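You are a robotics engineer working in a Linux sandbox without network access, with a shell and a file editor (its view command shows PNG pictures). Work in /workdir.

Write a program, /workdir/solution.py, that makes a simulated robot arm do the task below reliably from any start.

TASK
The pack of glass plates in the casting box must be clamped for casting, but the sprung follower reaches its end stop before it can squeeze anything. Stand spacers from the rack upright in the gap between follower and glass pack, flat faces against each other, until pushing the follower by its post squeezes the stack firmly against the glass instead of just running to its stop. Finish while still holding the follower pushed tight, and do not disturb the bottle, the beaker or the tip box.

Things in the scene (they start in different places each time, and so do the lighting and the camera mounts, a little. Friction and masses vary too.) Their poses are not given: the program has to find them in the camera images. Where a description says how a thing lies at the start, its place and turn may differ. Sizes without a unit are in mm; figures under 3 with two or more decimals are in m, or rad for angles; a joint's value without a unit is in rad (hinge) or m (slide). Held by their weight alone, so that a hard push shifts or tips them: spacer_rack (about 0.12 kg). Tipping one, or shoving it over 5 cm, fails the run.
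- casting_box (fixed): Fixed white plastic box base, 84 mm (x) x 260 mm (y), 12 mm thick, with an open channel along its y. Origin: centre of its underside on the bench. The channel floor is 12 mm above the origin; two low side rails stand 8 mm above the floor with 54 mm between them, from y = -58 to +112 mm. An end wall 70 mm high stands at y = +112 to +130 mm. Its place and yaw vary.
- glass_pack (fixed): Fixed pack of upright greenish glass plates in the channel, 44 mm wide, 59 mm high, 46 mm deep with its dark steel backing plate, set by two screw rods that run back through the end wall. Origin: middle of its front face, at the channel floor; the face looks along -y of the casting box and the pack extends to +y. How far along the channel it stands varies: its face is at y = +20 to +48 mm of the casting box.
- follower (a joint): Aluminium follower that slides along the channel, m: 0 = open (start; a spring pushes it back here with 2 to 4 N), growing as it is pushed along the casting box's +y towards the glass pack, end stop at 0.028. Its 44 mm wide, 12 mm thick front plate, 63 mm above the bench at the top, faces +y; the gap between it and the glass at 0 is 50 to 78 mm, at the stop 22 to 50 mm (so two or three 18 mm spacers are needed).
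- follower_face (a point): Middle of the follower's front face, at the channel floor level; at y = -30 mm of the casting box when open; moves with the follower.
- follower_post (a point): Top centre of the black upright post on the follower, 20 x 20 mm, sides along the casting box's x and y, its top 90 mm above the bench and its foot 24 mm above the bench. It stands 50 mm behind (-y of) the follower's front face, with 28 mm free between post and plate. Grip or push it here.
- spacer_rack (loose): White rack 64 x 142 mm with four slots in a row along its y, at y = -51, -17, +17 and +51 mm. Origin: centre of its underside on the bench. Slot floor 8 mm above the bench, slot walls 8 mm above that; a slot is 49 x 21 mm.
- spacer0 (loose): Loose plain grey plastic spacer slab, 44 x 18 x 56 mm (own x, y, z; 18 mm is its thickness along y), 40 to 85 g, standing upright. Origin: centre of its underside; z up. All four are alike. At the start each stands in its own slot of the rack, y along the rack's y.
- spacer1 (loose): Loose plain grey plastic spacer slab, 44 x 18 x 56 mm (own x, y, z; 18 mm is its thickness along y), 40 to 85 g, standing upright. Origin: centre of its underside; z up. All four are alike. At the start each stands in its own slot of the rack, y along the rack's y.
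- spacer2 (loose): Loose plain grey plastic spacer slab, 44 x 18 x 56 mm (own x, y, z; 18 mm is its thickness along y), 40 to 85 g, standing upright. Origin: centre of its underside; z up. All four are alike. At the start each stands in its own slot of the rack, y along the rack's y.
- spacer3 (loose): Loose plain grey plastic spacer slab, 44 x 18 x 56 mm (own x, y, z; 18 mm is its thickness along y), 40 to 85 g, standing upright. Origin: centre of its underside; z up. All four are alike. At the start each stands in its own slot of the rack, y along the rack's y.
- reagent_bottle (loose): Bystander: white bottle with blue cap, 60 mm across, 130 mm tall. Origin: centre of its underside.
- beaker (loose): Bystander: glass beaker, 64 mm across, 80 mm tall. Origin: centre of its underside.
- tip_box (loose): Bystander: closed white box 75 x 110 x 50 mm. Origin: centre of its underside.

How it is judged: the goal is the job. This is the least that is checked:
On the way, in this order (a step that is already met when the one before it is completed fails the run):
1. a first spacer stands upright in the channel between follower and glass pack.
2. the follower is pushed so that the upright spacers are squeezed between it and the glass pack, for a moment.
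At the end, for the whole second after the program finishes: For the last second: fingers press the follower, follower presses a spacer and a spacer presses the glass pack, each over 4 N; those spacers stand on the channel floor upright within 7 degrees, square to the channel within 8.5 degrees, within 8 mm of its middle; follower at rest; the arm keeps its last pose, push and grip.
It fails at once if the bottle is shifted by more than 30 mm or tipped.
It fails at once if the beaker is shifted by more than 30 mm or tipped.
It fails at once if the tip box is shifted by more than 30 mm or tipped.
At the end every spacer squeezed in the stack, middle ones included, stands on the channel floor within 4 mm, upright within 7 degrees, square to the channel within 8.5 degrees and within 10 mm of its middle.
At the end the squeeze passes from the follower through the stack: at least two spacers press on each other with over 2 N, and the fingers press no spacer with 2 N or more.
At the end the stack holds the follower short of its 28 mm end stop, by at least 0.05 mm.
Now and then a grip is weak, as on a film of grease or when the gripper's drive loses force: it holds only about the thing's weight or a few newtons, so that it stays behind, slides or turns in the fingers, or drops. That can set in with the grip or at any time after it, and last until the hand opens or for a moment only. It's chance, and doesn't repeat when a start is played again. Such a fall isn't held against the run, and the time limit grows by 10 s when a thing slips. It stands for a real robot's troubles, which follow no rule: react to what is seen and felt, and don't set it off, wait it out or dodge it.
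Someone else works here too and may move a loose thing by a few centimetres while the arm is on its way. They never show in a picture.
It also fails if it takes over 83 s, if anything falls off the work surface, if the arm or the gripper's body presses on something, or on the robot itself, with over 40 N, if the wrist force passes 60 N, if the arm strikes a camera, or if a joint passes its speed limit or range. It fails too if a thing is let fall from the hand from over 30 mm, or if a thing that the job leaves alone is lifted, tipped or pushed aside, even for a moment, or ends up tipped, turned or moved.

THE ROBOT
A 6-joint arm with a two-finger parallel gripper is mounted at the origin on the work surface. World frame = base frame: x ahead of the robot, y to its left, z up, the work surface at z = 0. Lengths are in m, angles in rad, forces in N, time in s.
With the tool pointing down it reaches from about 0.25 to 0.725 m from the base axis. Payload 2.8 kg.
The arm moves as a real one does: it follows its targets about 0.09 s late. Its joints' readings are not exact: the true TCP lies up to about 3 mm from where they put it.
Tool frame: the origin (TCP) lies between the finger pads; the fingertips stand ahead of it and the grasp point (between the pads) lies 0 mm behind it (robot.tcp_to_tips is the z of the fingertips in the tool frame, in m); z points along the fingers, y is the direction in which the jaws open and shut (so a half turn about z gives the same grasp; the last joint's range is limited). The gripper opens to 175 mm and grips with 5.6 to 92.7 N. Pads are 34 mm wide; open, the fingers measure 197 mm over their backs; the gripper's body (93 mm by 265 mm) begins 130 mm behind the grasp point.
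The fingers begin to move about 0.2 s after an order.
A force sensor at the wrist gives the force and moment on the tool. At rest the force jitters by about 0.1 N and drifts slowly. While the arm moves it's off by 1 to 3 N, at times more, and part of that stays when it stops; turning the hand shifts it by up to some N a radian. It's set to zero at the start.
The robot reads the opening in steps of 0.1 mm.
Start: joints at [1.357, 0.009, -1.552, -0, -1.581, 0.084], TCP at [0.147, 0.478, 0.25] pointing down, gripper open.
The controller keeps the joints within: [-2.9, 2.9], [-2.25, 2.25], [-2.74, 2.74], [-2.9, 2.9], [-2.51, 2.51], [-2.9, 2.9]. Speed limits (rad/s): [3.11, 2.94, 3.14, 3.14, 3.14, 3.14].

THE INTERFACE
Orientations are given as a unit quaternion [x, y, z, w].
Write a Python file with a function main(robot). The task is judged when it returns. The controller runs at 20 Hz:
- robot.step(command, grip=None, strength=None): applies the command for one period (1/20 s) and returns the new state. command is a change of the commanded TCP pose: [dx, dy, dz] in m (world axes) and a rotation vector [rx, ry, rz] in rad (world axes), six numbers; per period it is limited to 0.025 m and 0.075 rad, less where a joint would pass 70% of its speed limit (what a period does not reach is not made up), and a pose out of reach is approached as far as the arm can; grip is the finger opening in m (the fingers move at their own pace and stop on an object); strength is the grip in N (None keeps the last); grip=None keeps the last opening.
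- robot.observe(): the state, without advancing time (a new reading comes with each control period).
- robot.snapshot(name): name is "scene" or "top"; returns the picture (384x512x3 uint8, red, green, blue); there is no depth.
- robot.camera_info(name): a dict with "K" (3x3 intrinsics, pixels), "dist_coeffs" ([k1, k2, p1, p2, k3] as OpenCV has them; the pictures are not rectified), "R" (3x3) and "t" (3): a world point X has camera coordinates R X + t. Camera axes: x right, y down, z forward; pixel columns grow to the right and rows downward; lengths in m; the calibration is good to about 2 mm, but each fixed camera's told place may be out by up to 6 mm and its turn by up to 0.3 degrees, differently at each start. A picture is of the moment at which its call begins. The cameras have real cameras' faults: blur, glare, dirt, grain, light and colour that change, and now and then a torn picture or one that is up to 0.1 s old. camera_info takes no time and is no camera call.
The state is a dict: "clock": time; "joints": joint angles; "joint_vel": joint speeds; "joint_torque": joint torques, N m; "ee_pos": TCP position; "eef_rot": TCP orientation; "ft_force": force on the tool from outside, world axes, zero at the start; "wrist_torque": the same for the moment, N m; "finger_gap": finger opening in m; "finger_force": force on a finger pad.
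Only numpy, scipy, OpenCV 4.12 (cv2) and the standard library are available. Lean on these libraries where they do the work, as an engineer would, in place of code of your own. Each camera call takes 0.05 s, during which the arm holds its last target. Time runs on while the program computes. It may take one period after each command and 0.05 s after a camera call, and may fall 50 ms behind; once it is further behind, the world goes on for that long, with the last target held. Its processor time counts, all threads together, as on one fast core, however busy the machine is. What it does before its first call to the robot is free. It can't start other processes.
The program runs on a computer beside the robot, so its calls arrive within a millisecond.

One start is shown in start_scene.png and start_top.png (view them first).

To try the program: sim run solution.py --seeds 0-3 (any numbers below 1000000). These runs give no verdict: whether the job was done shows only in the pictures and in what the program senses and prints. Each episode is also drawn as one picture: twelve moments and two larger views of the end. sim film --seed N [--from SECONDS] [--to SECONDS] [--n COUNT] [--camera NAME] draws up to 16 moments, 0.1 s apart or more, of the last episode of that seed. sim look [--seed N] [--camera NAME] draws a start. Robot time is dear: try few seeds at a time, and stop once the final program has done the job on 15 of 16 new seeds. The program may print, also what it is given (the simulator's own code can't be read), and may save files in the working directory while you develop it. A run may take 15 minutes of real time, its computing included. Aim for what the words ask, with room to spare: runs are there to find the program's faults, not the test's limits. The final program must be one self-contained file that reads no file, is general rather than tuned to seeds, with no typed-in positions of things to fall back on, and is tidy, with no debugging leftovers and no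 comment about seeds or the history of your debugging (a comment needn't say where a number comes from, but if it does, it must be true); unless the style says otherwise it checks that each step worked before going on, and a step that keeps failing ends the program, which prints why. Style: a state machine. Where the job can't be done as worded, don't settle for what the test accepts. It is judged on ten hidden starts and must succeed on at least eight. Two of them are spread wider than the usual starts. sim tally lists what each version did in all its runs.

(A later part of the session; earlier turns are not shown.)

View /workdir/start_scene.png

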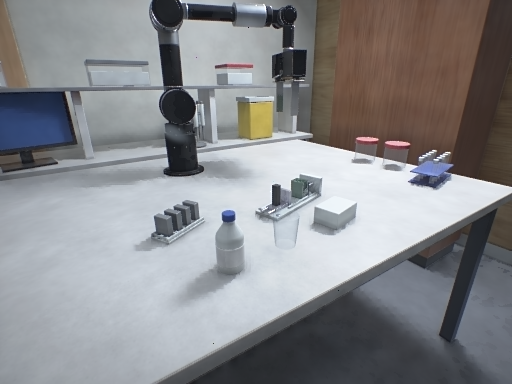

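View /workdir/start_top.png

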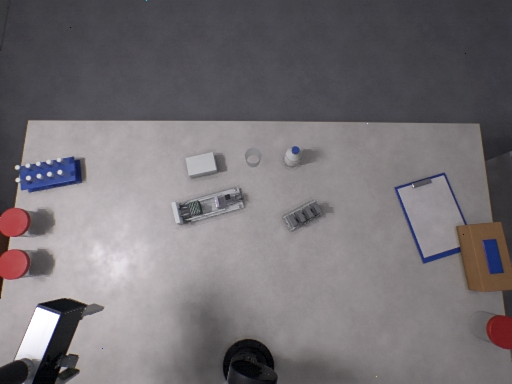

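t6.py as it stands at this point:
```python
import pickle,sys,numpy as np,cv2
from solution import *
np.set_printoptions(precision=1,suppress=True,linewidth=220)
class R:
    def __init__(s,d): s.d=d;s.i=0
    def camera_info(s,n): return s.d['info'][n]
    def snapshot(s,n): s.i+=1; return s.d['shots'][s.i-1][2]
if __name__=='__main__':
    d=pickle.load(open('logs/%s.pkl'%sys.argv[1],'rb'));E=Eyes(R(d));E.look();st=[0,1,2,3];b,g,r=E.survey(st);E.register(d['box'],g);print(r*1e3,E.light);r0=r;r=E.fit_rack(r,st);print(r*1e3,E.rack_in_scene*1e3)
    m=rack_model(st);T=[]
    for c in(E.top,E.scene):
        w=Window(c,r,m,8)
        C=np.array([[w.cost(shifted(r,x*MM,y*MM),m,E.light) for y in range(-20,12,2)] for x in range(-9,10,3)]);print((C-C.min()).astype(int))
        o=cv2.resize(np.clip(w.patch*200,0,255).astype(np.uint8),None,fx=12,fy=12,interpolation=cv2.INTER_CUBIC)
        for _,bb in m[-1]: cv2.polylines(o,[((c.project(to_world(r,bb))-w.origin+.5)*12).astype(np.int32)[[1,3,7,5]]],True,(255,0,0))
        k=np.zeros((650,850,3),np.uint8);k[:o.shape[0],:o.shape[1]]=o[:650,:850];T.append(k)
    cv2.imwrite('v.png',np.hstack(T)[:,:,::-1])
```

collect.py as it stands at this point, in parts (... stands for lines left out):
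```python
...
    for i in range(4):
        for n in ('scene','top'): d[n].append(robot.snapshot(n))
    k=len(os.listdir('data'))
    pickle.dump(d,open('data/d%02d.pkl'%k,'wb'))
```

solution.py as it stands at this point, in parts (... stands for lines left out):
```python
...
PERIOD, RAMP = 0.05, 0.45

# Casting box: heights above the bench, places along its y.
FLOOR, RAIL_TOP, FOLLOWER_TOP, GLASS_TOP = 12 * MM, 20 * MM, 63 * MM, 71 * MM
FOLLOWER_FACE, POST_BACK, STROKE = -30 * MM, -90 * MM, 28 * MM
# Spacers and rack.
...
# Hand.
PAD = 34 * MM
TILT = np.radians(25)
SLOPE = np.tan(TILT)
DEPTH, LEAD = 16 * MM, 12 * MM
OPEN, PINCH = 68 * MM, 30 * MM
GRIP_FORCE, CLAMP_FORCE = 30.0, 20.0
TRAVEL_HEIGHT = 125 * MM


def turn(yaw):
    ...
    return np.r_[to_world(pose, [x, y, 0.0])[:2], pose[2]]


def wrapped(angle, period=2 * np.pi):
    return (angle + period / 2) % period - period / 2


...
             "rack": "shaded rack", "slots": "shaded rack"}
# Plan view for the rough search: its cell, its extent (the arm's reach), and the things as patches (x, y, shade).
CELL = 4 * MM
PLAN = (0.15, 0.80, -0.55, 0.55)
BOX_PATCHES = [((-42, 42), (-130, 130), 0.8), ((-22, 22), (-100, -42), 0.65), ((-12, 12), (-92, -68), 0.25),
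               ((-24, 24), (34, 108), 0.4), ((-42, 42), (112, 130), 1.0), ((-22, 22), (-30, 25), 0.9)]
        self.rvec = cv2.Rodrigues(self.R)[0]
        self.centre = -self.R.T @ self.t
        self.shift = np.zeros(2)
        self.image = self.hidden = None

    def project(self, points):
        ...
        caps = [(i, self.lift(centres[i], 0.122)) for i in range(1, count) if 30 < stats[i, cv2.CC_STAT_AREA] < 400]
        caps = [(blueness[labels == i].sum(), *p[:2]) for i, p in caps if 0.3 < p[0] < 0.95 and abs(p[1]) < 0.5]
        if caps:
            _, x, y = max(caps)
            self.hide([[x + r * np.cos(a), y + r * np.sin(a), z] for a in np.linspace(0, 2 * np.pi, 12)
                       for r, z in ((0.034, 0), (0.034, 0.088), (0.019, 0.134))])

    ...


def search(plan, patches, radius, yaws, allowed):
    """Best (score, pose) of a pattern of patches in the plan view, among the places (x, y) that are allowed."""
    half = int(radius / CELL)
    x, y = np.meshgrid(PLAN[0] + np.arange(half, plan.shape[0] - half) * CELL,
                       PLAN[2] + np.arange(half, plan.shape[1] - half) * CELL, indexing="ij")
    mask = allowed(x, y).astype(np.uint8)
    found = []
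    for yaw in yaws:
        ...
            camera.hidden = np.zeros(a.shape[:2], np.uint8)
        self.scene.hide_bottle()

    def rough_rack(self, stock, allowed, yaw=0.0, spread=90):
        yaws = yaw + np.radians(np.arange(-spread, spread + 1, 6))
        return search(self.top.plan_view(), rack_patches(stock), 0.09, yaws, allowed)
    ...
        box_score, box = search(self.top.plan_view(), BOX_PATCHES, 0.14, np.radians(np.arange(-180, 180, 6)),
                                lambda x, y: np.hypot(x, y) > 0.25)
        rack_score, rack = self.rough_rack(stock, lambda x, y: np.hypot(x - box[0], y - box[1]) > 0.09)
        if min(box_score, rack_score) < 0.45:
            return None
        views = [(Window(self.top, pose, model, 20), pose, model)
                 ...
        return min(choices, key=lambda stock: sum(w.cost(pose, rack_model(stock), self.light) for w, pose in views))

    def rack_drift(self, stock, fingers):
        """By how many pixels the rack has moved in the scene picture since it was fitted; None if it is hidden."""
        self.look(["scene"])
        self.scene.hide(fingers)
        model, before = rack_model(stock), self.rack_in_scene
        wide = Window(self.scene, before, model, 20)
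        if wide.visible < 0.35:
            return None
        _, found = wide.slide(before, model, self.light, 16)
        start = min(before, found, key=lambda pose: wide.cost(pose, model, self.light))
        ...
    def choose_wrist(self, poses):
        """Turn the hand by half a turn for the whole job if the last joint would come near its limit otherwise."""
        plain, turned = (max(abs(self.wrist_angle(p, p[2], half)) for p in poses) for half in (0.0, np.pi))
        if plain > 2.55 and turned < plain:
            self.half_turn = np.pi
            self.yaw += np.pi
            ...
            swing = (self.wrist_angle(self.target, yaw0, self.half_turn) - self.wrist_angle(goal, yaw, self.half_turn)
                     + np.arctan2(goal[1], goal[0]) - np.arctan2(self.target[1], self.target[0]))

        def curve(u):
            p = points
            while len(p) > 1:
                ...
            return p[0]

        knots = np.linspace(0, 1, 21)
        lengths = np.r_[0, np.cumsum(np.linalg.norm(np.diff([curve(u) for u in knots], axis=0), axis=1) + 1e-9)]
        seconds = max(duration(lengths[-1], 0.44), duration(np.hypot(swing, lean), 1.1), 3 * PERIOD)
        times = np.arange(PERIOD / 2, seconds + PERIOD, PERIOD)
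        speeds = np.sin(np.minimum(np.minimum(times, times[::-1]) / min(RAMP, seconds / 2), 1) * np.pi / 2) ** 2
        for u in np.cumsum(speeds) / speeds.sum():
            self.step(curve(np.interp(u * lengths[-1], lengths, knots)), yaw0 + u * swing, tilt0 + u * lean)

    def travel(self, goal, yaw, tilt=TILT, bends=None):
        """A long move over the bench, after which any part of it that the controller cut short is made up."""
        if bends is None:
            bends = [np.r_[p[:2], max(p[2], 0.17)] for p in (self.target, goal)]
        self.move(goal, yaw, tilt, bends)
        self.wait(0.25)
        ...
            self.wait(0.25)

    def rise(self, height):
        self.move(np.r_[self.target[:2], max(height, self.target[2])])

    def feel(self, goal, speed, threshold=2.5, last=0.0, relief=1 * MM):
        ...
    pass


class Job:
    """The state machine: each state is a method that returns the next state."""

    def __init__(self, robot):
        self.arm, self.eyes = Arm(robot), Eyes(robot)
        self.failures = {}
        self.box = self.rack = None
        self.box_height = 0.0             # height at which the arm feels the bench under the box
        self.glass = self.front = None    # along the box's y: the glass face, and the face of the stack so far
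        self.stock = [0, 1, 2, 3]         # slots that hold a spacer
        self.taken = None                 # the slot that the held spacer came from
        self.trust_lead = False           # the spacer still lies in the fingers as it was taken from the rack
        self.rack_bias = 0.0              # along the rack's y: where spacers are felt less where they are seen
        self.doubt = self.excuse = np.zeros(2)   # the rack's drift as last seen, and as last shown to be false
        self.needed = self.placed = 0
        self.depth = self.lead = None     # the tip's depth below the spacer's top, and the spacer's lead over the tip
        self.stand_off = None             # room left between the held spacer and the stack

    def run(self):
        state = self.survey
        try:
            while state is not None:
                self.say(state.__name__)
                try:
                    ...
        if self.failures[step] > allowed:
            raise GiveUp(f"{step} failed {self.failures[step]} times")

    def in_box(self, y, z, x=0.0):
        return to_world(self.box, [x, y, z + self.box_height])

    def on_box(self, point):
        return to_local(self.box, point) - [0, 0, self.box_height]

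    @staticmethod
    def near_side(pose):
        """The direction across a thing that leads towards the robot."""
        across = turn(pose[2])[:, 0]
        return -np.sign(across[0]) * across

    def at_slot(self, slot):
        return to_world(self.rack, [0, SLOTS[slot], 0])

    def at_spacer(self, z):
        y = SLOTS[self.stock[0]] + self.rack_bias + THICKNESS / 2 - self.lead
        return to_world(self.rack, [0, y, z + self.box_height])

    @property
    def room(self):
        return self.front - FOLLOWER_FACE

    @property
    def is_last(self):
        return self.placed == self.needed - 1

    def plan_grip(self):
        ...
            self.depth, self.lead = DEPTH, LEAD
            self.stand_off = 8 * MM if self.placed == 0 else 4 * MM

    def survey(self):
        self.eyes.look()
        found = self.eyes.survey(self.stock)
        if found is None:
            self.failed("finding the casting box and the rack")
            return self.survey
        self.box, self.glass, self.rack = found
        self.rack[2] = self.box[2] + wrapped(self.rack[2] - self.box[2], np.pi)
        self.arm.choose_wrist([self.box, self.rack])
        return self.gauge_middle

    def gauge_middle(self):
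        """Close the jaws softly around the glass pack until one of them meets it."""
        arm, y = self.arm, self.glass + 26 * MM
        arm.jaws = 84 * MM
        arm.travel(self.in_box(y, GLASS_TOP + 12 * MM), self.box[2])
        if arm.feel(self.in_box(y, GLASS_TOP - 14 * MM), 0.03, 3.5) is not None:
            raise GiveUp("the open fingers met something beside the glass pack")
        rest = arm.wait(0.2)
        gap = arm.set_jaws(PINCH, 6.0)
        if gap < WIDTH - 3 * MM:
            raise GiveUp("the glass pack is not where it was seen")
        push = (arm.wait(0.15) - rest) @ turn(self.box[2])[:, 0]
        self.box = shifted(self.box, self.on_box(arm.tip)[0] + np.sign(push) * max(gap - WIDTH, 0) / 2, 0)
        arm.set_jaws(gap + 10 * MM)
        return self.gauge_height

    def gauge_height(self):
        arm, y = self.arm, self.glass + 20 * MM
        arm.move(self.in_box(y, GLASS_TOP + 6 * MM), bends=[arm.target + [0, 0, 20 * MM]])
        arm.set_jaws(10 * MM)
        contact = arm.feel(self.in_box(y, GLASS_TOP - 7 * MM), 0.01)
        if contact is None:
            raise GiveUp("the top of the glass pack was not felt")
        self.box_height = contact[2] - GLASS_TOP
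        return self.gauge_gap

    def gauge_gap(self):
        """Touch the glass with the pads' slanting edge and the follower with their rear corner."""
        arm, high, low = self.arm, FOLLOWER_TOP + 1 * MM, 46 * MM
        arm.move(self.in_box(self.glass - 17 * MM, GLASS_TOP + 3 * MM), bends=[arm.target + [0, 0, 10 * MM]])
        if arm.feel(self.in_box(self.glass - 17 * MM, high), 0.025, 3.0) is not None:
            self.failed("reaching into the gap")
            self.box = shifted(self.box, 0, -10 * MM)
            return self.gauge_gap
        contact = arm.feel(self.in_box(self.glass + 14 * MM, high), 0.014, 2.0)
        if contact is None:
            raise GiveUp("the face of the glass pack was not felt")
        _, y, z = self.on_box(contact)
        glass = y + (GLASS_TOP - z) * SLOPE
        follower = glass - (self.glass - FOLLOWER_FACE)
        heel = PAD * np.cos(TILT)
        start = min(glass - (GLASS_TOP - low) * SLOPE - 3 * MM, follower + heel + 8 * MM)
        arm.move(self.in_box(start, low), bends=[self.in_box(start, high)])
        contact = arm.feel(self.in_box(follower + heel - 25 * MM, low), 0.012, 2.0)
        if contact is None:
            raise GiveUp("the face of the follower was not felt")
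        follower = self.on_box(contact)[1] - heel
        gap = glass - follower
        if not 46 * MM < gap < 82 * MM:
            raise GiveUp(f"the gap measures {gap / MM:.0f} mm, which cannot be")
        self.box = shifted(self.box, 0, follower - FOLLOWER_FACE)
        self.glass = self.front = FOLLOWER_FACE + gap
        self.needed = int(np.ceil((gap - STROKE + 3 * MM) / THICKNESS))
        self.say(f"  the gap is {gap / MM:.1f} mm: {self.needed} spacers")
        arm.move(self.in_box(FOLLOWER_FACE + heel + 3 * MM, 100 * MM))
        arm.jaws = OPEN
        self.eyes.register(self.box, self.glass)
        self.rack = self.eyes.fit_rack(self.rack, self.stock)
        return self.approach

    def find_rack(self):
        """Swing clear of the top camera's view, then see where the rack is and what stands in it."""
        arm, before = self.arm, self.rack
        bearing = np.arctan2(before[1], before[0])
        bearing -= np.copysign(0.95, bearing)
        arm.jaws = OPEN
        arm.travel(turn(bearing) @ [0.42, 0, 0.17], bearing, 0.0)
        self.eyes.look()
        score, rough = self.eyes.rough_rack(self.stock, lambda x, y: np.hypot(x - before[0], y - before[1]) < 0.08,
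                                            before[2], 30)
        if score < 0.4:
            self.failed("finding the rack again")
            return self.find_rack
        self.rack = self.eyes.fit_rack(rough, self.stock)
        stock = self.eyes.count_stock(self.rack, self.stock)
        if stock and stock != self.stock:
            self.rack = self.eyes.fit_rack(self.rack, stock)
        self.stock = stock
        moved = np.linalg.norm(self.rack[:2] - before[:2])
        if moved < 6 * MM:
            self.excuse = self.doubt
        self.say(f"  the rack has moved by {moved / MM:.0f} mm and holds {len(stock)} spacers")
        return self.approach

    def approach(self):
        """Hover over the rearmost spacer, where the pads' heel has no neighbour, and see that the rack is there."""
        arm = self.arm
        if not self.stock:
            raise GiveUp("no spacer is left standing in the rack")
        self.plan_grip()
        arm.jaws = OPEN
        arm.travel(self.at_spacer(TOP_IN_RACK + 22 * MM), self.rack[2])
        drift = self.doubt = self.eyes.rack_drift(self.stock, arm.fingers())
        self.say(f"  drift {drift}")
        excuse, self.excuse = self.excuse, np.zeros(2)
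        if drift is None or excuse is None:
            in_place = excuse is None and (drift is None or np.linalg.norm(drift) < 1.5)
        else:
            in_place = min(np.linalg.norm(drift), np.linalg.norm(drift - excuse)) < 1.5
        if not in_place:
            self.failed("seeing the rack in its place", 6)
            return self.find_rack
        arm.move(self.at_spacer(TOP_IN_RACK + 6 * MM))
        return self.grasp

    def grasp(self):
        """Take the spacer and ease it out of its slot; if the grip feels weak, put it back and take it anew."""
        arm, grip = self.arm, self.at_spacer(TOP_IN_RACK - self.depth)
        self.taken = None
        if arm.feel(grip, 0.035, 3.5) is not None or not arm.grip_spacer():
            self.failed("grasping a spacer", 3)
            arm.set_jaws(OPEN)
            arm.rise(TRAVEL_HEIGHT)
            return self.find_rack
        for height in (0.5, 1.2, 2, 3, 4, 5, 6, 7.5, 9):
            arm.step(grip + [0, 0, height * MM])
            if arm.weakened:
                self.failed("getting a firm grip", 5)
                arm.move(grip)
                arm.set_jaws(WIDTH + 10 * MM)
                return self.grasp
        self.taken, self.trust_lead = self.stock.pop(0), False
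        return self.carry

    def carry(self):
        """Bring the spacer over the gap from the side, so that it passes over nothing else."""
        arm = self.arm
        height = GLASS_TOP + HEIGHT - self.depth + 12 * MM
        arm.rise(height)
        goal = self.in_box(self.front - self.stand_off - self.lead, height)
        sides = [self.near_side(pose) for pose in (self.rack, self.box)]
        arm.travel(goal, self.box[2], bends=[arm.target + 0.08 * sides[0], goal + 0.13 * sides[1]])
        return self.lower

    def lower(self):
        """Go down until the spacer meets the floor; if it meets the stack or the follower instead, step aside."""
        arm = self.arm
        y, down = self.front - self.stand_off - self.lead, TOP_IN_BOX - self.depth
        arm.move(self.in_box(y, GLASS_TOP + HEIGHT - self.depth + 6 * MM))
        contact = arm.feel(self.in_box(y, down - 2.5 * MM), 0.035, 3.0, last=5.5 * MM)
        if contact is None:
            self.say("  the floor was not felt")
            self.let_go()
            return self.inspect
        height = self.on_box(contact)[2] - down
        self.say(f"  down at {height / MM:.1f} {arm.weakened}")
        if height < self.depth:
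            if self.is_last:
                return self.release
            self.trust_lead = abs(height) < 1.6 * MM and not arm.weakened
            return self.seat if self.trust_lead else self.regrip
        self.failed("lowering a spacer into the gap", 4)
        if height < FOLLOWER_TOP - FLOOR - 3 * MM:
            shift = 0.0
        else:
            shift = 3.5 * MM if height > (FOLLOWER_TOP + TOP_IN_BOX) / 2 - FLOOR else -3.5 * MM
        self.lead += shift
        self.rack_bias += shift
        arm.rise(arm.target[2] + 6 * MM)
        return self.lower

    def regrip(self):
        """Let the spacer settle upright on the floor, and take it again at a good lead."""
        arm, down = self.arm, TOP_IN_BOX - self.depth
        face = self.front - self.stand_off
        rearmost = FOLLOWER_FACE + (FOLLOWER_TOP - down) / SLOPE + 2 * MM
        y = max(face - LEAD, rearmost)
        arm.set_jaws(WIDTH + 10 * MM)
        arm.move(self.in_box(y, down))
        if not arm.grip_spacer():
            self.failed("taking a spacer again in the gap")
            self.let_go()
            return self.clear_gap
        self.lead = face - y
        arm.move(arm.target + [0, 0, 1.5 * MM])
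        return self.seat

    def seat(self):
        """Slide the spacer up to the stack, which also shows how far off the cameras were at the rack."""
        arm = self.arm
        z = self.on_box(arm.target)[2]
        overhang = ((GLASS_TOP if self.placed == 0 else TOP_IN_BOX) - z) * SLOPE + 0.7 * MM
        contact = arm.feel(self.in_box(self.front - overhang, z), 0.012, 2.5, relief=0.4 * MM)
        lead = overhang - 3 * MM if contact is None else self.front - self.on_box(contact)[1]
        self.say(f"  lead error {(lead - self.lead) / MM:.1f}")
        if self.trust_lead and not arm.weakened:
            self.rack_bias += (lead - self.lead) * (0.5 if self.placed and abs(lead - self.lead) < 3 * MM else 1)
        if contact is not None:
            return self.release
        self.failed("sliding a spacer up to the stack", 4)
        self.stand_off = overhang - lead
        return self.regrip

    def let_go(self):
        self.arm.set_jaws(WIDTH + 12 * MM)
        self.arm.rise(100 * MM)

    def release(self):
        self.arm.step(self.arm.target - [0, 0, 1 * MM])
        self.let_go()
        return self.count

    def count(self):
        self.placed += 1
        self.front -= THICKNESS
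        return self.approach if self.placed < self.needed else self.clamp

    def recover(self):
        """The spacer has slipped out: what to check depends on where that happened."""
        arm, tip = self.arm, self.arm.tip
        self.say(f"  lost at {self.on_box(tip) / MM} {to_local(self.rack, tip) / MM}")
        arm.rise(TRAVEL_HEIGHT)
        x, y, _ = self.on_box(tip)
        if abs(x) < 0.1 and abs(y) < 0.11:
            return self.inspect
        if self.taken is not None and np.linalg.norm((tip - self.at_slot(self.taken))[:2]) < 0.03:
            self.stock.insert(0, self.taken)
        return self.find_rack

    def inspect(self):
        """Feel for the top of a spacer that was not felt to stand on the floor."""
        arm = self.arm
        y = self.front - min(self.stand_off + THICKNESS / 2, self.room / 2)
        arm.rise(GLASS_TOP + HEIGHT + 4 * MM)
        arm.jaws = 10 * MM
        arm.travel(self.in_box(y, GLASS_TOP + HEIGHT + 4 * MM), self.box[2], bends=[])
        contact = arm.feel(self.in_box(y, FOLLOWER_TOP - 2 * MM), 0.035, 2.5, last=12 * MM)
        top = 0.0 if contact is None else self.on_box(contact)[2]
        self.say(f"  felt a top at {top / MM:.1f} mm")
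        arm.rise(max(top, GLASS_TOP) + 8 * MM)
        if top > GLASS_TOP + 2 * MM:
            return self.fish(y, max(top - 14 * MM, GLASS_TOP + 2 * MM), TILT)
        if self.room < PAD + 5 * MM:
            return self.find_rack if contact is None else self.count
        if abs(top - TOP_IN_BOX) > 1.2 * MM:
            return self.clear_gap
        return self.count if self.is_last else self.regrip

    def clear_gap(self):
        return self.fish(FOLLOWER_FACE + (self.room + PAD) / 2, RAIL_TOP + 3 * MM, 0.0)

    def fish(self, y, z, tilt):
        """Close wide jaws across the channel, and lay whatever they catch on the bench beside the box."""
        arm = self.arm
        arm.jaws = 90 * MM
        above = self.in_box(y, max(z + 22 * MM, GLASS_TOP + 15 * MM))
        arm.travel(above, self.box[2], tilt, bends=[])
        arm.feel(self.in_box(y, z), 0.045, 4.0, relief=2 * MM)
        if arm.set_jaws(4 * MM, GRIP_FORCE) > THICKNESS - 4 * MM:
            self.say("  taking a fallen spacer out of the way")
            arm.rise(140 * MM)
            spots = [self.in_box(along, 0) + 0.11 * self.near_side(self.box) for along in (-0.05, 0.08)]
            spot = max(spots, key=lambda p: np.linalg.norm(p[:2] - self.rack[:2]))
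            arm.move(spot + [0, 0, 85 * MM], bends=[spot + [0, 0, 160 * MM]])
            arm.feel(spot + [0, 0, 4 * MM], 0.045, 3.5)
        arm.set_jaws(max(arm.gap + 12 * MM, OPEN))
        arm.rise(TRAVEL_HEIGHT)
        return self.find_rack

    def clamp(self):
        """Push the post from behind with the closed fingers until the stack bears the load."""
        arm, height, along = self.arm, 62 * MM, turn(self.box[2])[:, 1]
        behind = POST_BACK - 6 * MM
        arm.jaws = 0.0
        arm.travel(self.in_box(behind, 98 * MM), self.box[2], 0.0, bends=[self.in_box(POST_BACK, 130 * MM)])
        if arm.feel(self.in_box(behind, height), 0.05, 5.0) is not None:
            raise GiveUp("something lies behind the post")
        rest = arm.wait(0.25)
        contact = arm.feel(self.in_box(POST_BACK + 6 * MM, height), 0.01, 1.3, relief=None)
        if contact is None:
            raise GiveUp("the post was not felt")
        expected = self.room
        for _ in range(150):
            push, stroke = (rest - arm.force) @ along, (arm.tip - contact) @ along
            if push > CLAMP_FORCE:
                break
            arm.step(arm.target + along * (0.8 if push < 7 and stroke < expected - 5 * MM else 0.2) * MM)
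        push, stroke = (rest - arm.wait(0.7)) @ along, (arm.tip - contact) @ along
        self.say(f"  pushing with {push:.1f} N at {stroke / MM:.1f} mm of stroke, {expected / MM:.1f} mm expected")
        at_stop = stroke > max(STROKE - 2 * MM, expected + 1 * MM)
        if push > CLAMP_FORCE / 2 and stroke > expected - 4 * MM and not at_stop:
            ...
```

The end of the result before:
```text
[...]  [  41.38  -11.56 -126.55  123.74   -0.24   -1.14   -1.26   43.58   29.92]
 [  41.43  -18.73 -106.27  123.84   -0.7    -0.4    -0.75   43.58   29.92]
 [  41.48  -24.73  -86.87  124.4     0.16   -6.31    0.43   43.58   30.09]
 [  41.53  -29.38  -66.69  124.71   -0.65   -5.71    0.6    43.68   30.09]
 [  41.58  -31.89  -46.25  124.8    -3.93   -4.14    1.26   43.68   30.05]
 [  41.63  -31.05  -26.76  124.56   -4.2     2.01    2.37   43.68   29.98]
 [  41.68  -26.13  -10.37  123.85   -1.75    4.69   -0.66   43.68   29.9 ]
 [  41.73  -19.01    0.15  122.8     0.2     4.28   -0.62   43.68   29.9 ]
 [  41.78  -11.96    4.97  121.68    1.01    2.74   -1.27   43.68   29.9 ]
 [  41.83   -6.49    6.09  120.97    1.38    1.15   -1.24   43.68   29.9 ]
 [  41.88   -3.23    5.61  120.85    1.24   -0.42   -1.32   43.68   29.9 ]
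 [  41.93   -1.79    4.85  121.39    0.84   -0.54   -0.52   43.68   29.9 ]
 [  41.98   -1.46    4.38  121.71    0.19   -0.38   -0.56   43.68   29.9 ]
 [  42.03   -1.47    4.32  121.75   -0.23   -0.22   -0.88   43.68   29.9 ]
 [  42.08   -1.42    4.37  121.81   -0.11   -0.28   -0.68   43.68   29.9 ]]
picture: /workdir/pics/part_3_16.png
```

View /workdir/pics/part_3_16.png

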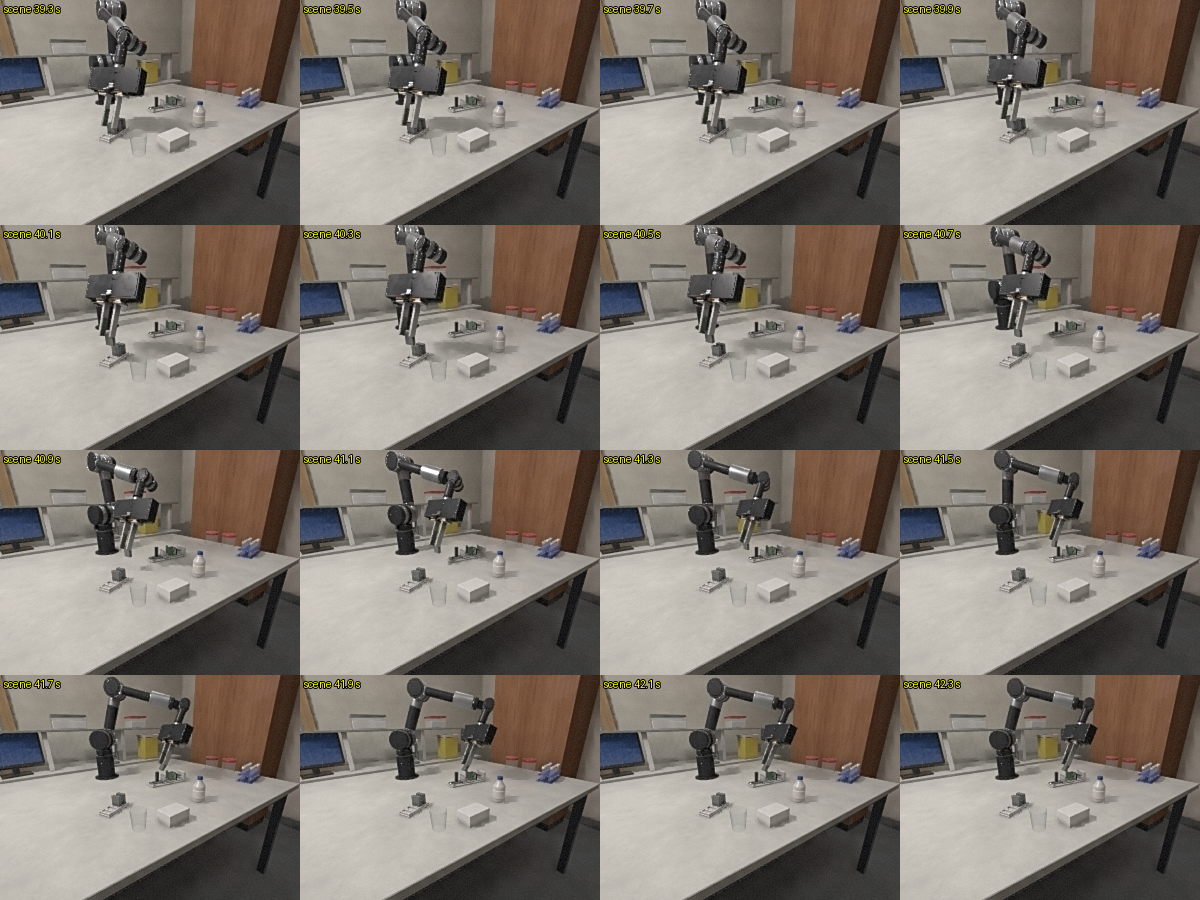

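```bash
cd /workdir; python3 - <<'E'
s=open('solution.py').read()
def rep(a,b):
    global s
    assert s.count(a)==1,(s.count(a),a); s=s.replace(a,b)
def between(a,b,new):
    global s
    i=s.index(a);j=s.index(b,i); s=s[:i]+new+s[j:]
rep("FLOOR, RAIL_TOP, FOLLOWER_TOP, GLASS_TOP = 12 * MM, 20 * MM, 63 * MM, 71 * MM","FLOOR, RAIL_TOP, FOLLOWER_TOP, GLASS_TOP, POST_TOP = 12 * MM, 20 * MM, 63 * MM, 71 * MM, 90 * MM")
rep("PLAN = (0.15, 0.80, -0.55, 0.55)","PLAN = (0.08, 0.90, -0.62, 0.62)\nUNSEEN = np.full(2, 1000.0)    # stands for the drift of a rack that is hidden from the scene camera")
rep("self.image = self.hidden = None","self.image = self.hidden = self.bottle = None")
rep("            _, x, y = max(caps)\n","            self.bottle = x, y = max(caps)[1:]\n")
rep("mask = allowed(x, y).astype(np.uint8)","mask = (allowed(np.dstack([x, y, 0 * x])) & (abs(np.hypot(x, y) - 0.5) < 0.26)).astype(np.uint8)")
rep("among the places (x, y) that are allowed.","among the allowed places within reach.")
between("    def rough_rack","        if min(box_score",'''    def rough_rack(self, stock, box, before=None):
        """Best (score, pose) of the rack beside the box: anywhere, or near to where it stood before."""
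        def allowed(points):
            x, y, _ = np.moveaxis(to_local(box, points), -1, 0)
            near = before is None or np.linalg.norm(points[..., :2] - before[:2], axis=-1) < 0.08
            return near & ((abs(x) > 0.06) | (abs(y) > 0.15))

        yaws = np.radians(np.arange(-90, 90, 6)) + box[2] if before is None else np.radians(np.arange(-30, 31, 6)) + before[2]
        return search(self.top.plan_view(), rack_patches(stock), 0.09, yaws, allowed)

    def survey(self, stock):
        """(box pose, place of the glass face, rough rack pose), or None if either thing is not seen."""
        yaws = np.radians(np.arange(-180, 180, 6))
        box_score, box = search(self.top.plan_view(), BOX_PATCHES, 0.14, yaws, lambda points: True)
        rack_score, rack = self.rough_rack(stock, box)
''')
rep('''        yaws = np.radians(np.arange(-90, 90, 6)) + box[2] if before is None else np.radians(np.arange(-30, 31, 6)) + before[2]
''','''        middle, spread = (box[2], 90) if before is None else (before[2], 30)
        yaws = middle + np.radians(np.arange(-spread, spread + 1, 6))
''')
rep("        self.rack[2] = self.box[2] + wrapped(self.rack[2] - self.box[2], np.pi)\n","")
rep('''def wrapped(angle, period=2 * np.pi):
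    return (angle + period / 2) % period - period / 2''','''def wrapped(angle):
    return (angle + np.pi) % (2 * np.pi) - np.pi''')
rep("since it was fitted; None if it is hidden.","since it was fitted.")
rep("        if wide.visible < 0.35:\n            return None","        if wide.visible < 0.35:\n            return UNSEEN")
rep("max(p[2], 0.17)","max(p[2], 0.19)")
between("class Job:","    def run(self)",'''class Job:
    """The state machine: each state is a method that returns the next state, or None when the job is done."""

    def __init__(self, robot):
        self.arm, self.eyes = Arm(robot), Eyes(robot)
        self.failures = {}
        self.box = self.rack = None
        self.box_height = 0.0             # the height at which the arm feels the bench under the box
        self.glass = self.front = None    # along the box's y: the glass face, and the face of the stack so far
        self.credible_gaps = []           # sizes of the gap that have been seen or felt
        self.needed = self.placed = 0
        self.stock = [0, 1, 2, 3]         # slots that hold a spacer
        self.rack_bias = 0.0              # along the rack's y: where spacers are felt, less where they are seen
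        self.drift = np.zeros(2)          # how far the rack last seemed to have moved in the scene picture
        self.false_drift = np.zeros(2)    # a drift that a look from above has just shown to be no move
        self.taken = None                 # the slot that the held spacer came from
        self.depth = self.lead = None     # the tip is this far below the spacer's top and behind its front face
        self.undisturbed = False          # the spacer reached the floor lying in the fingers as it was taken
        self.stand_off = None             # room left between the held spacer and the stack
        self.sidesteps = []               # shifts along the channel after meeting an edge of the gap

''')
between("    def gauge_middle(self):","def main(",'''    def gauge_middle(self):
        """Close the jaws softly around the glass pack until one of them meets it."""
        arm, y = self.arm, self.glass + 26 * MM
        arm.jaws = 84 * MM
        arm.travel(self.in_box(y, GLASS_TOP + 12 * MM), self.box[2])
        if arm.feel(self.in_box(y, GLASS_TOP - 14 * MM), 0.03, 3.5) is None:
            rest = arm.wait(0.2)
            gap = arm.set_jaws(PINCH, 6.0)
            push = (arm.wait(0.15) - rest) @ turn(self.box[2])[:, 0]
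            middle = self.on_box(arm.tip)[0] + np.sign(push) * max(gap - WIDTH, 0) / 2
            arm.set_jaws(gap + 10 * MM)
            if gap > WIDTH - 3 * MM:
                self.box = shifted(self.box, middle, 0)
                return self.gauge_height
        self.failed("feeling the sides of the glass pack")
        self.stand_clear_of(self.box)
        return self.survey

    def gauge_height(self):
        arm, y = self.arm, self.glass + 20 * MM
        arm.move(self.in_box(y, GLASS_TOP + 6 * MM), bends=[arm.target + [0, 0, 20 * MM]])
        arm.set_jaws(10 * MM)
        contact = arm.feel(self.in_box(y, GLASS_TOP - 7 * MM), 0.01)
        if contact is None or contact[2] > GLASS_TOP + 4.5 * MM:
            self.failed("feeling the top of the glass pack")
            return self.gauge_height
        self.box_height = contact[2] - GLASS_TOP
        return self.gauge_gap

    def feel_gap(self):
        """Touch the glass with the pads' slanting edge and the follower with their heel; returns both faces' y."""
        arm, high, low = self.arm, FOLLOWER_TOP + 1 * MM, 46 * MM
        arm.move(self.in_box(self.glass - 17 * MM, GLASS_TOP + 3 * MM), bends=[arm.target + [0, 0, 10 * MM]])
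        if arm.feel(self.in_box(self.glass - 17 * MM, high), 0.025, 3.0) is not None:
            self.box = shifted(self.box, 0, -10 * MM)
            return None
        contact = arm.feel(self.in_box(self.glass + 20 * MM, high), 0.014, 2.0)
        if contact is None:
            return None
        _, y, z = self.on_box(contact)
        glass = y + (GLASS_TOP - z) * SLOPE
        expected = glass - (self.glass - FOLLOWER_FACE) + HEEL
        start = min(glass - (GLASS_TOP - low) * SLOPE - 3 * MM, expected + 8 * MM)
        arm.move(self.in_box(start, low), bends=[self.in_box(start, high)])
        contact = arm.feel(self.in_box(expected - 25 * MM, low), 0.012, 2.0)
        if contact is None:
            return None
        return glass, self.on_box(contact)[1] - HEEL

    def gauge_gap(self):
        """Measure the gap, and accept the result if it agrees with the cameras or with an earlier measurement."""
        faces = self.feel_gap()
        self.arm.move(self.arm.target + turn(self.box[2]) @ [0, 2 * MM, 50 * MM])
        gap = np.inf if faces is None else faces[0] - faces[1]
        if not 46 * MM < gap < 82 * MM or min(abs(gap - other) for other in self.credible_gaps) > 5 * MM:
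            self.failed("measuring the gap", 3)
            self.credible_gaps.append(gap)
            return self.gauge_gap
        self.box = shifted(self.box, 0, faces[1] - FOLLOWER_FACE)
        self.glass = self.front = FOLLOWER_FACE + gap
        self.needed = int(np.ceil((gap - STROKE + SPARE_STROKE) / THICKNESS))
        self.say(f"  the gap is {gap / MM:.1f} mm: {self.needed} spacers")
        self.eyes.register(self.box, self.glass)
        self.rack = self.eyes.fit_rack(self.rack, self.stock)
        return self.approach

    def find_rack(self):
        """See from above where the rack is now and what stands in it."""
        before = self.rack
        self.stand_clear_of(before)
        self.eyes.look()
        score, rough = self.eyes.rough_rack(self.stock, self.box, before)
        if score < 0.4:
            self.failed("finding the rack again")
            return self.find_rack
        self.rack = self.eyes.fit_rack(rough, self.stock)
        stock = self.eyes.count_stock(self.rack, self.stock)
        if stock and stock != self.stock:
            self.rack = self.eyes.fit_rack(self.rack, stock)
        self.stock = stock
        moved = np.linalg.norm(self.rack[:2] - before[:2])
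        if moved < 6 * MM:
            self.false_drift = self.drift
        self.say(f"  the rack has moved by {moved / MM:.0f} mm and holds {len(stock)} spacers")
        return self.approach

    def approach(self):
        """Hover over the rearmost spacer, where the pads' heel has no neighbour, and see that the rack is there."""
        arm = self.arm
        if not self.stock:
            raise GiveUp("no spacer is left standing in the rack")
        self.plan_grip()
        arm.jaws = OPEN
        arm.travel(self.at_spacer(TOP_IN_RACK + 22 * MM), self.rack[2])
        self.drift = self.eyes.rack_drift(self.stock, arm.fingers())
        unexplained = min(np.linalg.norm(self.drift), np.linalg.norm(self.drift - self.false_drift))
        self.false_drift = np.zeros(2)
        if unexplained > 1.5:
            self.failed("seeing the rack in its place", 6)
            return self.find_rack
        arm.move(self.at_spacer(TOP_IN_RACK + 6 * MM))
        return self.grasp

    def grasp(self):
        """Take the spacer and ease it out of its slot; if the grip feels weak, put it back and take it anew."""
        arm, grip = self.arm, self.at_spacer(TOP_IN_RACK - self.depth)
        self.taken, self.undisturbed, self.sidesteps = None, False, []
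        if arm.feel(grip, 0.03, 3.5) is not None or not arm.grip_spacer():
            step = f"grasping the spacer in slot {self.stock[0]}"
            self.failed(step)
            if self.failures[step] > 1:
                self.stock.pop(0)
            arm.set_jaws(OPEN)
            arm.rise(TRAVEL_HEIGHT)
            return self.find_rack if self.stock else self.approach
        for height in (0.5, 1.2, 2, 3, 4, 5, 6, 7.5, 9):
            arm.step(grip + [0, 0, height * MM])
            if arm.weakened:
                self.failed("getting a firm grip", 7)
                arm.move(grip)
                arm.set_jaws(WIDTH + 10 * MM)
                return self.grasp
        self.taken = self.stock.pop(0)
        return self.carry

    def carry(self):
        """Bring the spacer to the gap from the robot's side, above the post, and above the bottle if that is near."""
        arm = self.arm
        height = POST_TOP + HEIGHT - self.depth + 12 * MM
        arm.rise(height)
        goal = self.in_box(self.front - self.stand_off - self.lead, height)
        bends = np.array([arm.target + 0.08 * near_side(self.rack), goal + 0.13 * near_side(self.box)])
        bottle = self.eyes.scene.bottle
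        if bottle is not None:
            path = np.array([bezier([arm.target, *bends, goal], u)[:2] for u in np.linspace(0, 1, 15)])
            if np.linalg.norm(path - bottle, axis=1).min() < 0.08:
                bends[:, 2] += 0.1
        arm.travel(goal, self.box[2], bends=bends)
        return self.lower

    def lower(self):
        """Go down until the spacer meets the floor; if it meets the stack or the follower instead, step aside."""
        arm = self.arm
        y, down = self.front - self.stand_off - self.lead - sum(self.sidesteps), TOP_IN_BOX - self.depth
        arm.move(self.in_box(y, GLASS_TOP + HEIGHT - self.depth + 6 * MM))
        contact = arm.feel(self.in_box(y, down - 2.5 * MM), 0.035, 3.0, last=5.5 * MM)
        height = None if contact is None else self.on_box(contact)[2] - down
        self.say(f"  down at {height} {arm.weakened}")
        if height is not None and height < self.depth:
            self.lead += sum(self.sidesteps)
            self.undisturbed = abs(height) < 1.6 * MM and not arm.weakened
            if self.is_last:
                return self.release
            return self.seat if self.undisturbed else self.regrip
        self.failed("feeling a spacer down to the floor", 9)
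        if height is None or height < 22 * MM:
            self.let_go()
            return self.inspect
        if height < FOLLOWER_TOP - FLOOR - 5 * MM or len(self.sidesteps) == 4:
            self.lay_aside(HEIGHT)
            return self.clear_gap if self.pads_fit else self.find_rack
        on_stack = height > (FOLLOWER_TOP + TOP_IN_BOX) / 2 - FLOOR
        self.sidesteps.append(3.5 * MM if on_stack else -3.5 * MM)
        arm.rise(arm.target[2] + 6 * MM)
        return self.lower

    def regrip(self):
        """Let the spacer settle upright on the floor, and take it again at a good lead."""
        arm, down = self.arm, TOP_IN_BOX - self.depth
        face = self.front - self.stand_off
        rearmost = FOLLOWER_FACE + (FOLLOWER_TOP - down) / SLOPE + 2 * MM
        y = max(face - LEAD, rearmost)
        arm.set_jaws(WIDTH + 10 * MM)
        arm.move(self.in_box(y, down))
        if not arm.grip_spacer():
            self.failed("taking a spacer again in the gap")
            self.let_go()
            return self.clear_gap
        self.lead = face - y
        arm.move(arm.target + [0, 0, 1.5 * MM])
        return self.seat

    def seat(self):
        """Slide the spacer up to the stack, which also shows how far off the cameras were at the rack."""
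        arm = self.arm
        z = self.on_box(arm.target)[2]
        overhang = ((GLASS_TOP if self.placed == 0 else TOP_IN_BOX) - z) * SLOPE + 0.7 * MM
        contact = arm.feel(self.in_box(self.front - overhang, z), 0.012, 2.5, relief=0.4 * MM)
        lead = overhang - 3 * MM if contact is None else self.front - self.on_box(contact)[1]
        self.say(f"  lead error {(lead - self.lead) / MM:.1f}")
        if self.undisturbed and not arm.weakened:
            self.rack_bias += 0.8 * (lead - self.lead + sum(self.sidesteps))
        self.sidesteps = []
        if contact is not None:
            return self.release
        self.failed("sliding a spacer up to the stack", 5)
        self.stand_off = overhang - lead
        return self.regrip

    def release(self):
        self.arm.step(self.arm.target - [0, 0, 1 * MM])
        self.let_go()
        return self.count

    def count(self):
        self.placed += 1
        self.front -= THICKNESS
        return self.approach if self.placed < self.needed else self.clamp

    def recover(self):
        """The spacer has slipped out: what to check depends on where that happened."""
        tip = self.arm.tip
        self.say(f"  lost at {self.on_box(tip) / MM} {to_local(self.rack, tip) / MM}")
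        self.arm.rise(TRAVEL_HEIGHT)
        self.undisturbed = False
        x, y, _ = self.on_box(tip)
        if abs(x) < 0.1 and abs(y) < 0.11:
            return self.inspect
        if self.taken is not None and np.linalg.norm(to_local(self.rack, tip)[:2] - [0, SLOTS[self.taken]]) < 0.04:
            self.stock.insert(0, self.taken)
        return self.find_rack if self.stock else self.approach

    def inspect(self):
        """Feel for the top of a spacer that was not felt to stand on the floor."""
        arm = self.arm
        y, above = self.front - min(self.stand_off + THICKNESS / 2, self.room / 2), GLASS_TOP + HEIGHT + 4 * MM
        arm.rise(above)
        arm.jaws = 10 * MM
        arm.travel(self.in_box(y, above), self.box[2], bends=[])
        contact = arm.feel(self.in_box(y, FOLLOWER_TOP - 2 * MM), 0.03, 2.5, last=12 * MM)
        top = 0.0 if contact is None else self.on_box(contact)[2]
        self.say(f"  felt a top at {top / MM:.1f} mm")
        arm.rise(max(top, GLASS_TOP) + 8 * MM)
        if top > GLASS_TOP + 2 * MM:
            self.fish(y, max(top - 14 * MM, GLASS_TOP + 2 * MM), TILT)
            return self.find_rack if self.stock else self.approach
        if not self.pads_fit:
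            return self.approach if contact is None else self.count
        if abs(top - TOP_IN_BOX) > 1.2 * MM:
            return self.clear_gap
        return self.count if self.is_last else self.regrip

    def clear_gap(self):
        self.fish(FOLLOWER_FACE + (self.room + PAD) / 2, RAIL_TOP + 3 * MM, 0.0)
        return self.approach

    def clamp(self):
        """Push the post from behind with the closed fingers until the stack bears the load."""
        arm, height, along = self.arm, 62 * MM, turn(self.box[2])[:, 1]
        behind = POST_BACK - 7 * MM
        arm.jaws = 0.0
        arm.travel(self.in_box(behind, POST_TOP + 8 * MM), self.box[2], 0.0, bends=[self.in_box(POST_BACK, 0.13)])
        blocked = arm.feel(self.in_box(behind, height), 0.035, 4.0) is not None
        rest = arm.wait(0.25)
        contact = None if blocked else arm.feel(self.in_box(POST_BACK + 7 * MM, height), 0.01, 1.3, relief=None)
        at_stop = False
        if contact is not None:
            for _ in range(150):
                push, stroke = (rest - arm.force) @ along, (arm.tip - contact) @ along
                if push > CLAMP_FORCE:
                    break
                arm.step(arm.target + along * (0.8 if push < 7 and stroke < self.room - 5 * MM else 0.2) * MM)
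            push, stroke = (rest - arm.wait(0.7)) @ along, (arm.tip - contact) @ along
            self.say(f"  pushing with {push:.1f} N at {stroke / MM:.1f} mm of stroke, {self.room / MM:.1f} mm expected")
            at_stop = stroke > max(STROKE - 2 * MM, self.room + 1.5 * MM)
            if push > CLAMP_FORCE / 2 and stroke > self.room - 4 * MM and not at_stop:
                return None
        self.failed("squeezing the stack")
        arm.move(self.in_box(behind, self.on_box(arm.target)[2]))
        arm.rise(TRAVEL_HEIGHT)
        if not at_stop:
            return self.clamp
        self.placed -= 1
        self.front += THICKNESS
        self.plan_grip()
        return self.inspect


''')
between("    @staticmethod\n    def near_side","    def at_spacer","")
rep('''    def survey(self):
        self.eyes.look()''','''    def stand_clear_of(self, pose):
        """Swing the arm out of the top camera's view of a thing."""
        bearing = np.arctan2(pose[1], pose[0])
        bearing -= np.copysign(0.95, bearing)
        self.arm.jaws = OPEN
        self.arm.rise(POST_TOP)
        self.arm.travel(turn(bearing) @ [0.42, 0, 0.17], bearing, 0.0)

    def let_go(self):
        self.arm.set_jaws(WIDTH + 12 * MM)
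        self.arm.rise(POST_TOP + 10 * MM)

    def fish(self, y, z, tilt):
        """Close wide jaws across the channel, and take away whatever they catch."""
        arm = self.arm
        arm.jaws = 90 * MM
        arm.travel(self.in_box(y, max(z + 22 * MM, GLASS_TOP + 15 * MM)), self.box[2], tilt, bends=[])
        arm.feel(self.in_box(y, z), 0.03, 4.0, relief=2 * MM)
        hang = min(self.on_box(arm.tip)[2] - FLOOR, HEIGHT + 5 * MM)
        if arm.set_jaws(4 * MM, GRIP_FORCE) > THICKNESS - 4 * MM:
            self.lay_aside(hang)
        else:
            arm.set_jaws(OPEN)
            arm.rise(TRAVEL_HEIGHT)

    def lay_aside(self, hang):
        """Put what is held, which reaches at most `hang` below the tip, on the bench beside the box."""
        arm = self.arm
        self.say("  laying a spacer aside")
        arm.carrying = False
        arm.rise(POST_TOP + hang + 10 * MM)
        spots = [self.in_box(y, 0) + 0.11 * near_side(self.box) for y in (-0.05, 0.08)]
        spot = max(spots, key=lambda p: np.linalg.norm(p[:2] - self.rack[:2]))
        arm.move(np.r_[spot[:2], arm.target[2]])
        arm.move(spot + [0, 0, hang + 8 * MM])
        arm.feel(spot + [0, 0, 4 * MM], 0.02, 3.0)
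        arm.set_jaws(max(arm.gap + 12 * MM, OPEN))
        arm.rise(TRAVEL_HEIGHT)

    # ---- states

    def survey(self):
        self.eyes.look()''')
rep("        self.arm.choose_wrist([self.box, self.rack])\n","        self.credible_gaps = [self.glass - FOLLOWER_FACE]\n        self.arm.choose_wrist([self.box, self.rack])\n")
rep('''    @property
    def is_last(self):''','''    @property
    def pads_fit(self):
        """The upright pads can reach the floor in what is left of the gap."""
        return self.room > PAD + 5 * MM

    @property
    def is_last(self):''')
rep('''def wrapped(''','''def near_side(pose):
    """The direction across a thing that leads towards the robot."""
    across = turn(pose[2])[:, 0]
    return -np.copysign(1, across @ [pose[0], pose[1], 0.0]) * across


def bezier(points, u):
    points = np.asarray(points)
    while len(points) > 1:
        points = points[:-1] + u * np.diff(points, axis=0)
    return points[0]


def wrapped(''')
between("        def curve(u):","        knots =","")
rep("np.diff([curve(u) for u in knots], axis=0), axis=1) + 1e-9)]","np.diff(samples, axis=0), axis=1) + 1e-9)]")
rep("        lengths = np.r_[0,","        samples = [bezier(points, u) for u in knots]\n        lengths = np.r_[0,")
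rep("self.step(curve(np.interp(u * lengths[-1], lengths, knots)), yaw0","self.step(bezier(points, np.interp(u * lengths[-1], lengths, knots)), yaw0")
rep("SLOPE = np.tan(TILT)\n","SLOPE, HEEL = np.tan(TILT), PAD * np.cos(TILT)\n")
rep("TRAVEL_HEIGHT = 125 * MM","TRAVEL_HEIGHT = 125 * MM\nSPARE_STROKE = 3 * MM    # the stack must stop the follower at least this far short of its end stop")
rep("        if plain > 2.55 and turned < plain:","        if not self.half_turn and plain > 2.55 and turned < plain:")
rep('''        if min(box_score, rack_score) < 0.45:''','''        if min(box_score, rack_score) < 0.45:''')
rep('''        self.move(np.r_[self.target[:2], max(height, self.target[2])])''','''        if height > self.target[2]:
            self.move(np.r_[self.target[:2], height])''')
rep("return self.find_rack if self.stock else self.approach\n        if not self.pads_fit","return self.approach\n        if not self.pads_fit")
rep("return self.clear_gap if self.pads_fit else self.find_rack","return self.clear_gap if self.pads_fit else self.approach")
s=s.replace("self.find_rack if self.stock else self.approach","self.find_rack")
rep('''        before = self.rack
        self.stand_clear_of(before)''','''        before = self.rack
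        self.check_stock()
        self.stand_clear_of(before)''')
rep('''        if not self.stock:
            raise GiveUp("no spacer is left standing in the rack")
        self.plan_grip()''','''        self.check_stock()
        self.plan_grip()''')
rep('''    def in_box(self''','''    def check_stock(self):
        if not self.stock:
            raise GiveUp("no spacer is left standing in the rack")

    def in_box(self''')
open('solution.py','w').write(s)
E
cat > t8.py <<'E'
from t6 import *
import solution,time
from multiprocessing import Pool
res=pickle.load(open('res.pkl','rb'))
def one(k):
    d=pickle.load(open('data/d%02d.pkl'%k,'rb'));d2=dict(info={n:d[n+'_info'] for n in('top','scene')},shots=[(0,n,i) for n in('top','scene') for i in d[n][:3]])
    t=time.process_time();E=Eyes(R(d2));E.look();st=[0,1,2,3];b,g,r=E.survey(st);t=time.process_time()-t
    pl=E.top.plan_view();ya=np.radians(np.arange(-180,180,6));s1,bb=search(pl,BOX_PATCHES,.14,ya,lambda p:True)
    s2,_=search(pl,BOX_PATCHES,.14,ya,lambda p:np.linalg.norm(p[...,:2]-bb[:2],axis=-1)>.06); s3,_=search(pl,BOX_PATCHES,.14,ya[abs(wrapped(ya-bb[2]))>1],lambda p:True)
    s4,rr=E.rough_rack(st,bb);s5,_=search(pl,rack_patches(st),.09,ya[:30],lambda p:(np.linalg.norm(p[...,:2]-rr[:2],axis=-1)>.06)&(np.linalg.norm(p[...,:2]-bb[:2],axis=-1)>.12))
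    return [k,s1*100,s2*100,s3*100,s4*100,s5*100,*((b-res[k][0]['top'][:3])*[1e3,1e3,57]),*((r-res[k][1]['top'])*[1e3,1e3,57]),*(np.array(E.scene.bottle)*1e3),t]
print(np.array(Pool(4).map(one,range(24))))
E
OMP_NUM_THREADS=1 python3 t8.py
```

```text
[[   0.    85.7   64.6   78.1   88.9   69.2   -0.2   -0.3   -0.2   -8.1  -10.4   -0.9  746.  -176.5    1.7]
 [   1.    72.3   65.9   68.5   89.8   85.8    0.3    0.2    0.   223.8  267.   -32.4  852.3  470.7    1.2]
 [   2.    77.2   73.2   68.4   84.7   72.3    0.    -2.2   -0.1    1.5    0.6   -1.8  796.2  170.9    1.8]
 [   3.    81.3   66.    73.8   88.5   71.8   -2.8    1.3   -0.3    2.4    4.4    4.7  851.3  431.3    1.2]
 [   4.    73.9   64.7   69.3   83.8   82.3    3.3    1.7    0.8  179.9  258.1  -72.2  772.5  156.9    1.8]
 [   5.    70.3   65.    65.6   89.2   71.9    0.4   -0.5    0.1    5.4    0.2    1.2  833.6  488.4    1.3]
 [   6.    80.2   64.6   73.2   91.2   73.8   -0.5   -1.2   -0.4    5.8   -6.5   -0.   834.8  485.5    1.5]
 [   7.    79.7   64.6   78.5   90.7   79.5   -0.1    0.6    0.     2.3   -8.3    1.5  832.6  488.6    1.4]
 [   8.    74.9   63.4   68.    85.5   74.2    0.2    2.5    0.3   10.     5.7   -8.9  870.8  428.6    1.2]
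 [   9.    79.7   64.3   73.2   89.4   66.5   -3.3   -3.2   -0.     2.    -6.2    1.   832.2  488.5    1.1]
 [  10.    79.9   64.7   73.1   89.    77.4   -5.7   -1.6    0.9    7.2   -2.2   -2.   776.5   60.6    1.3]
 [  11.    75.4   69.3   69.3   91.    71.9    0.     2.3   -0.3    9.6  -11.3    2.1  792.9  213.2    1.3]
 [  12.    77.6   69.9   69.9   89.1   70.8    0.8    0.1    0.    -3.2   11.2    1.9  846.1  466.5    1.2]
 [  13.    72.8   67.8   65.9   90.7   67.4   -3.4   -2.8   -0.    -2.2   -3.7   -1.1  837.   494.6    1.3]
 [  14.    76.    67.5   68.2   87.4   76.3   -0.9   -0.7   -0.1  -16.9    9.     2.   784.9  158.2    1.2]
 [  15.    70.2   62.1   64.3   88.2   66.9   -0.4   -0.9    0.4  -14.2    6.     0.1  844.1  462.6    1.2]
 [  16.    80.9   68.2   73.9   88.5   63.5    3.6    3.8    0.5   -3.1   19.9   -5.   852.8  464.2    1.1]
 [  17.    79.    69.1   70.7   84.2   72.3   -4.1    2.3    0.1    4.6    3.1   -0.3  780.6 -212.3    1.2]
 [  18.    82.9   65.3   79.6   91.1   66.6   -0.8   -2.1   -0.5    5.8  -14.7    0.4  837.7  483.5    1.4]
 [  19.    81.9   69.8   69.8   88.9   61.9   -2.2   -1.7   -0.1   -3.1   16.7    3.1  845.   466.9    1.2]
 [  20.    81.4   63.6   73.5   89.9   72.7    0.3    1.2    0.3    0.1    8.4    2.6  780.  -195.     1.2]
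 [  21.    82.    62.4   78.3   93.2   87.    -1.7   -4.2    0.    97.3 -161.6  -61.   743.   133.4    1.3]
 [  22.    65.2   59.4   59.3   81.9   76.6    6.    -0.5    0.5  -11.5   -2.6    3.6  809.2  219.1    1.1]
 [  23.    64.4   64.    64.    70.5   69.3  118.8  358.3  119.4   85.1 -383.7  173.9  785.5  240.1    1.1]]
```

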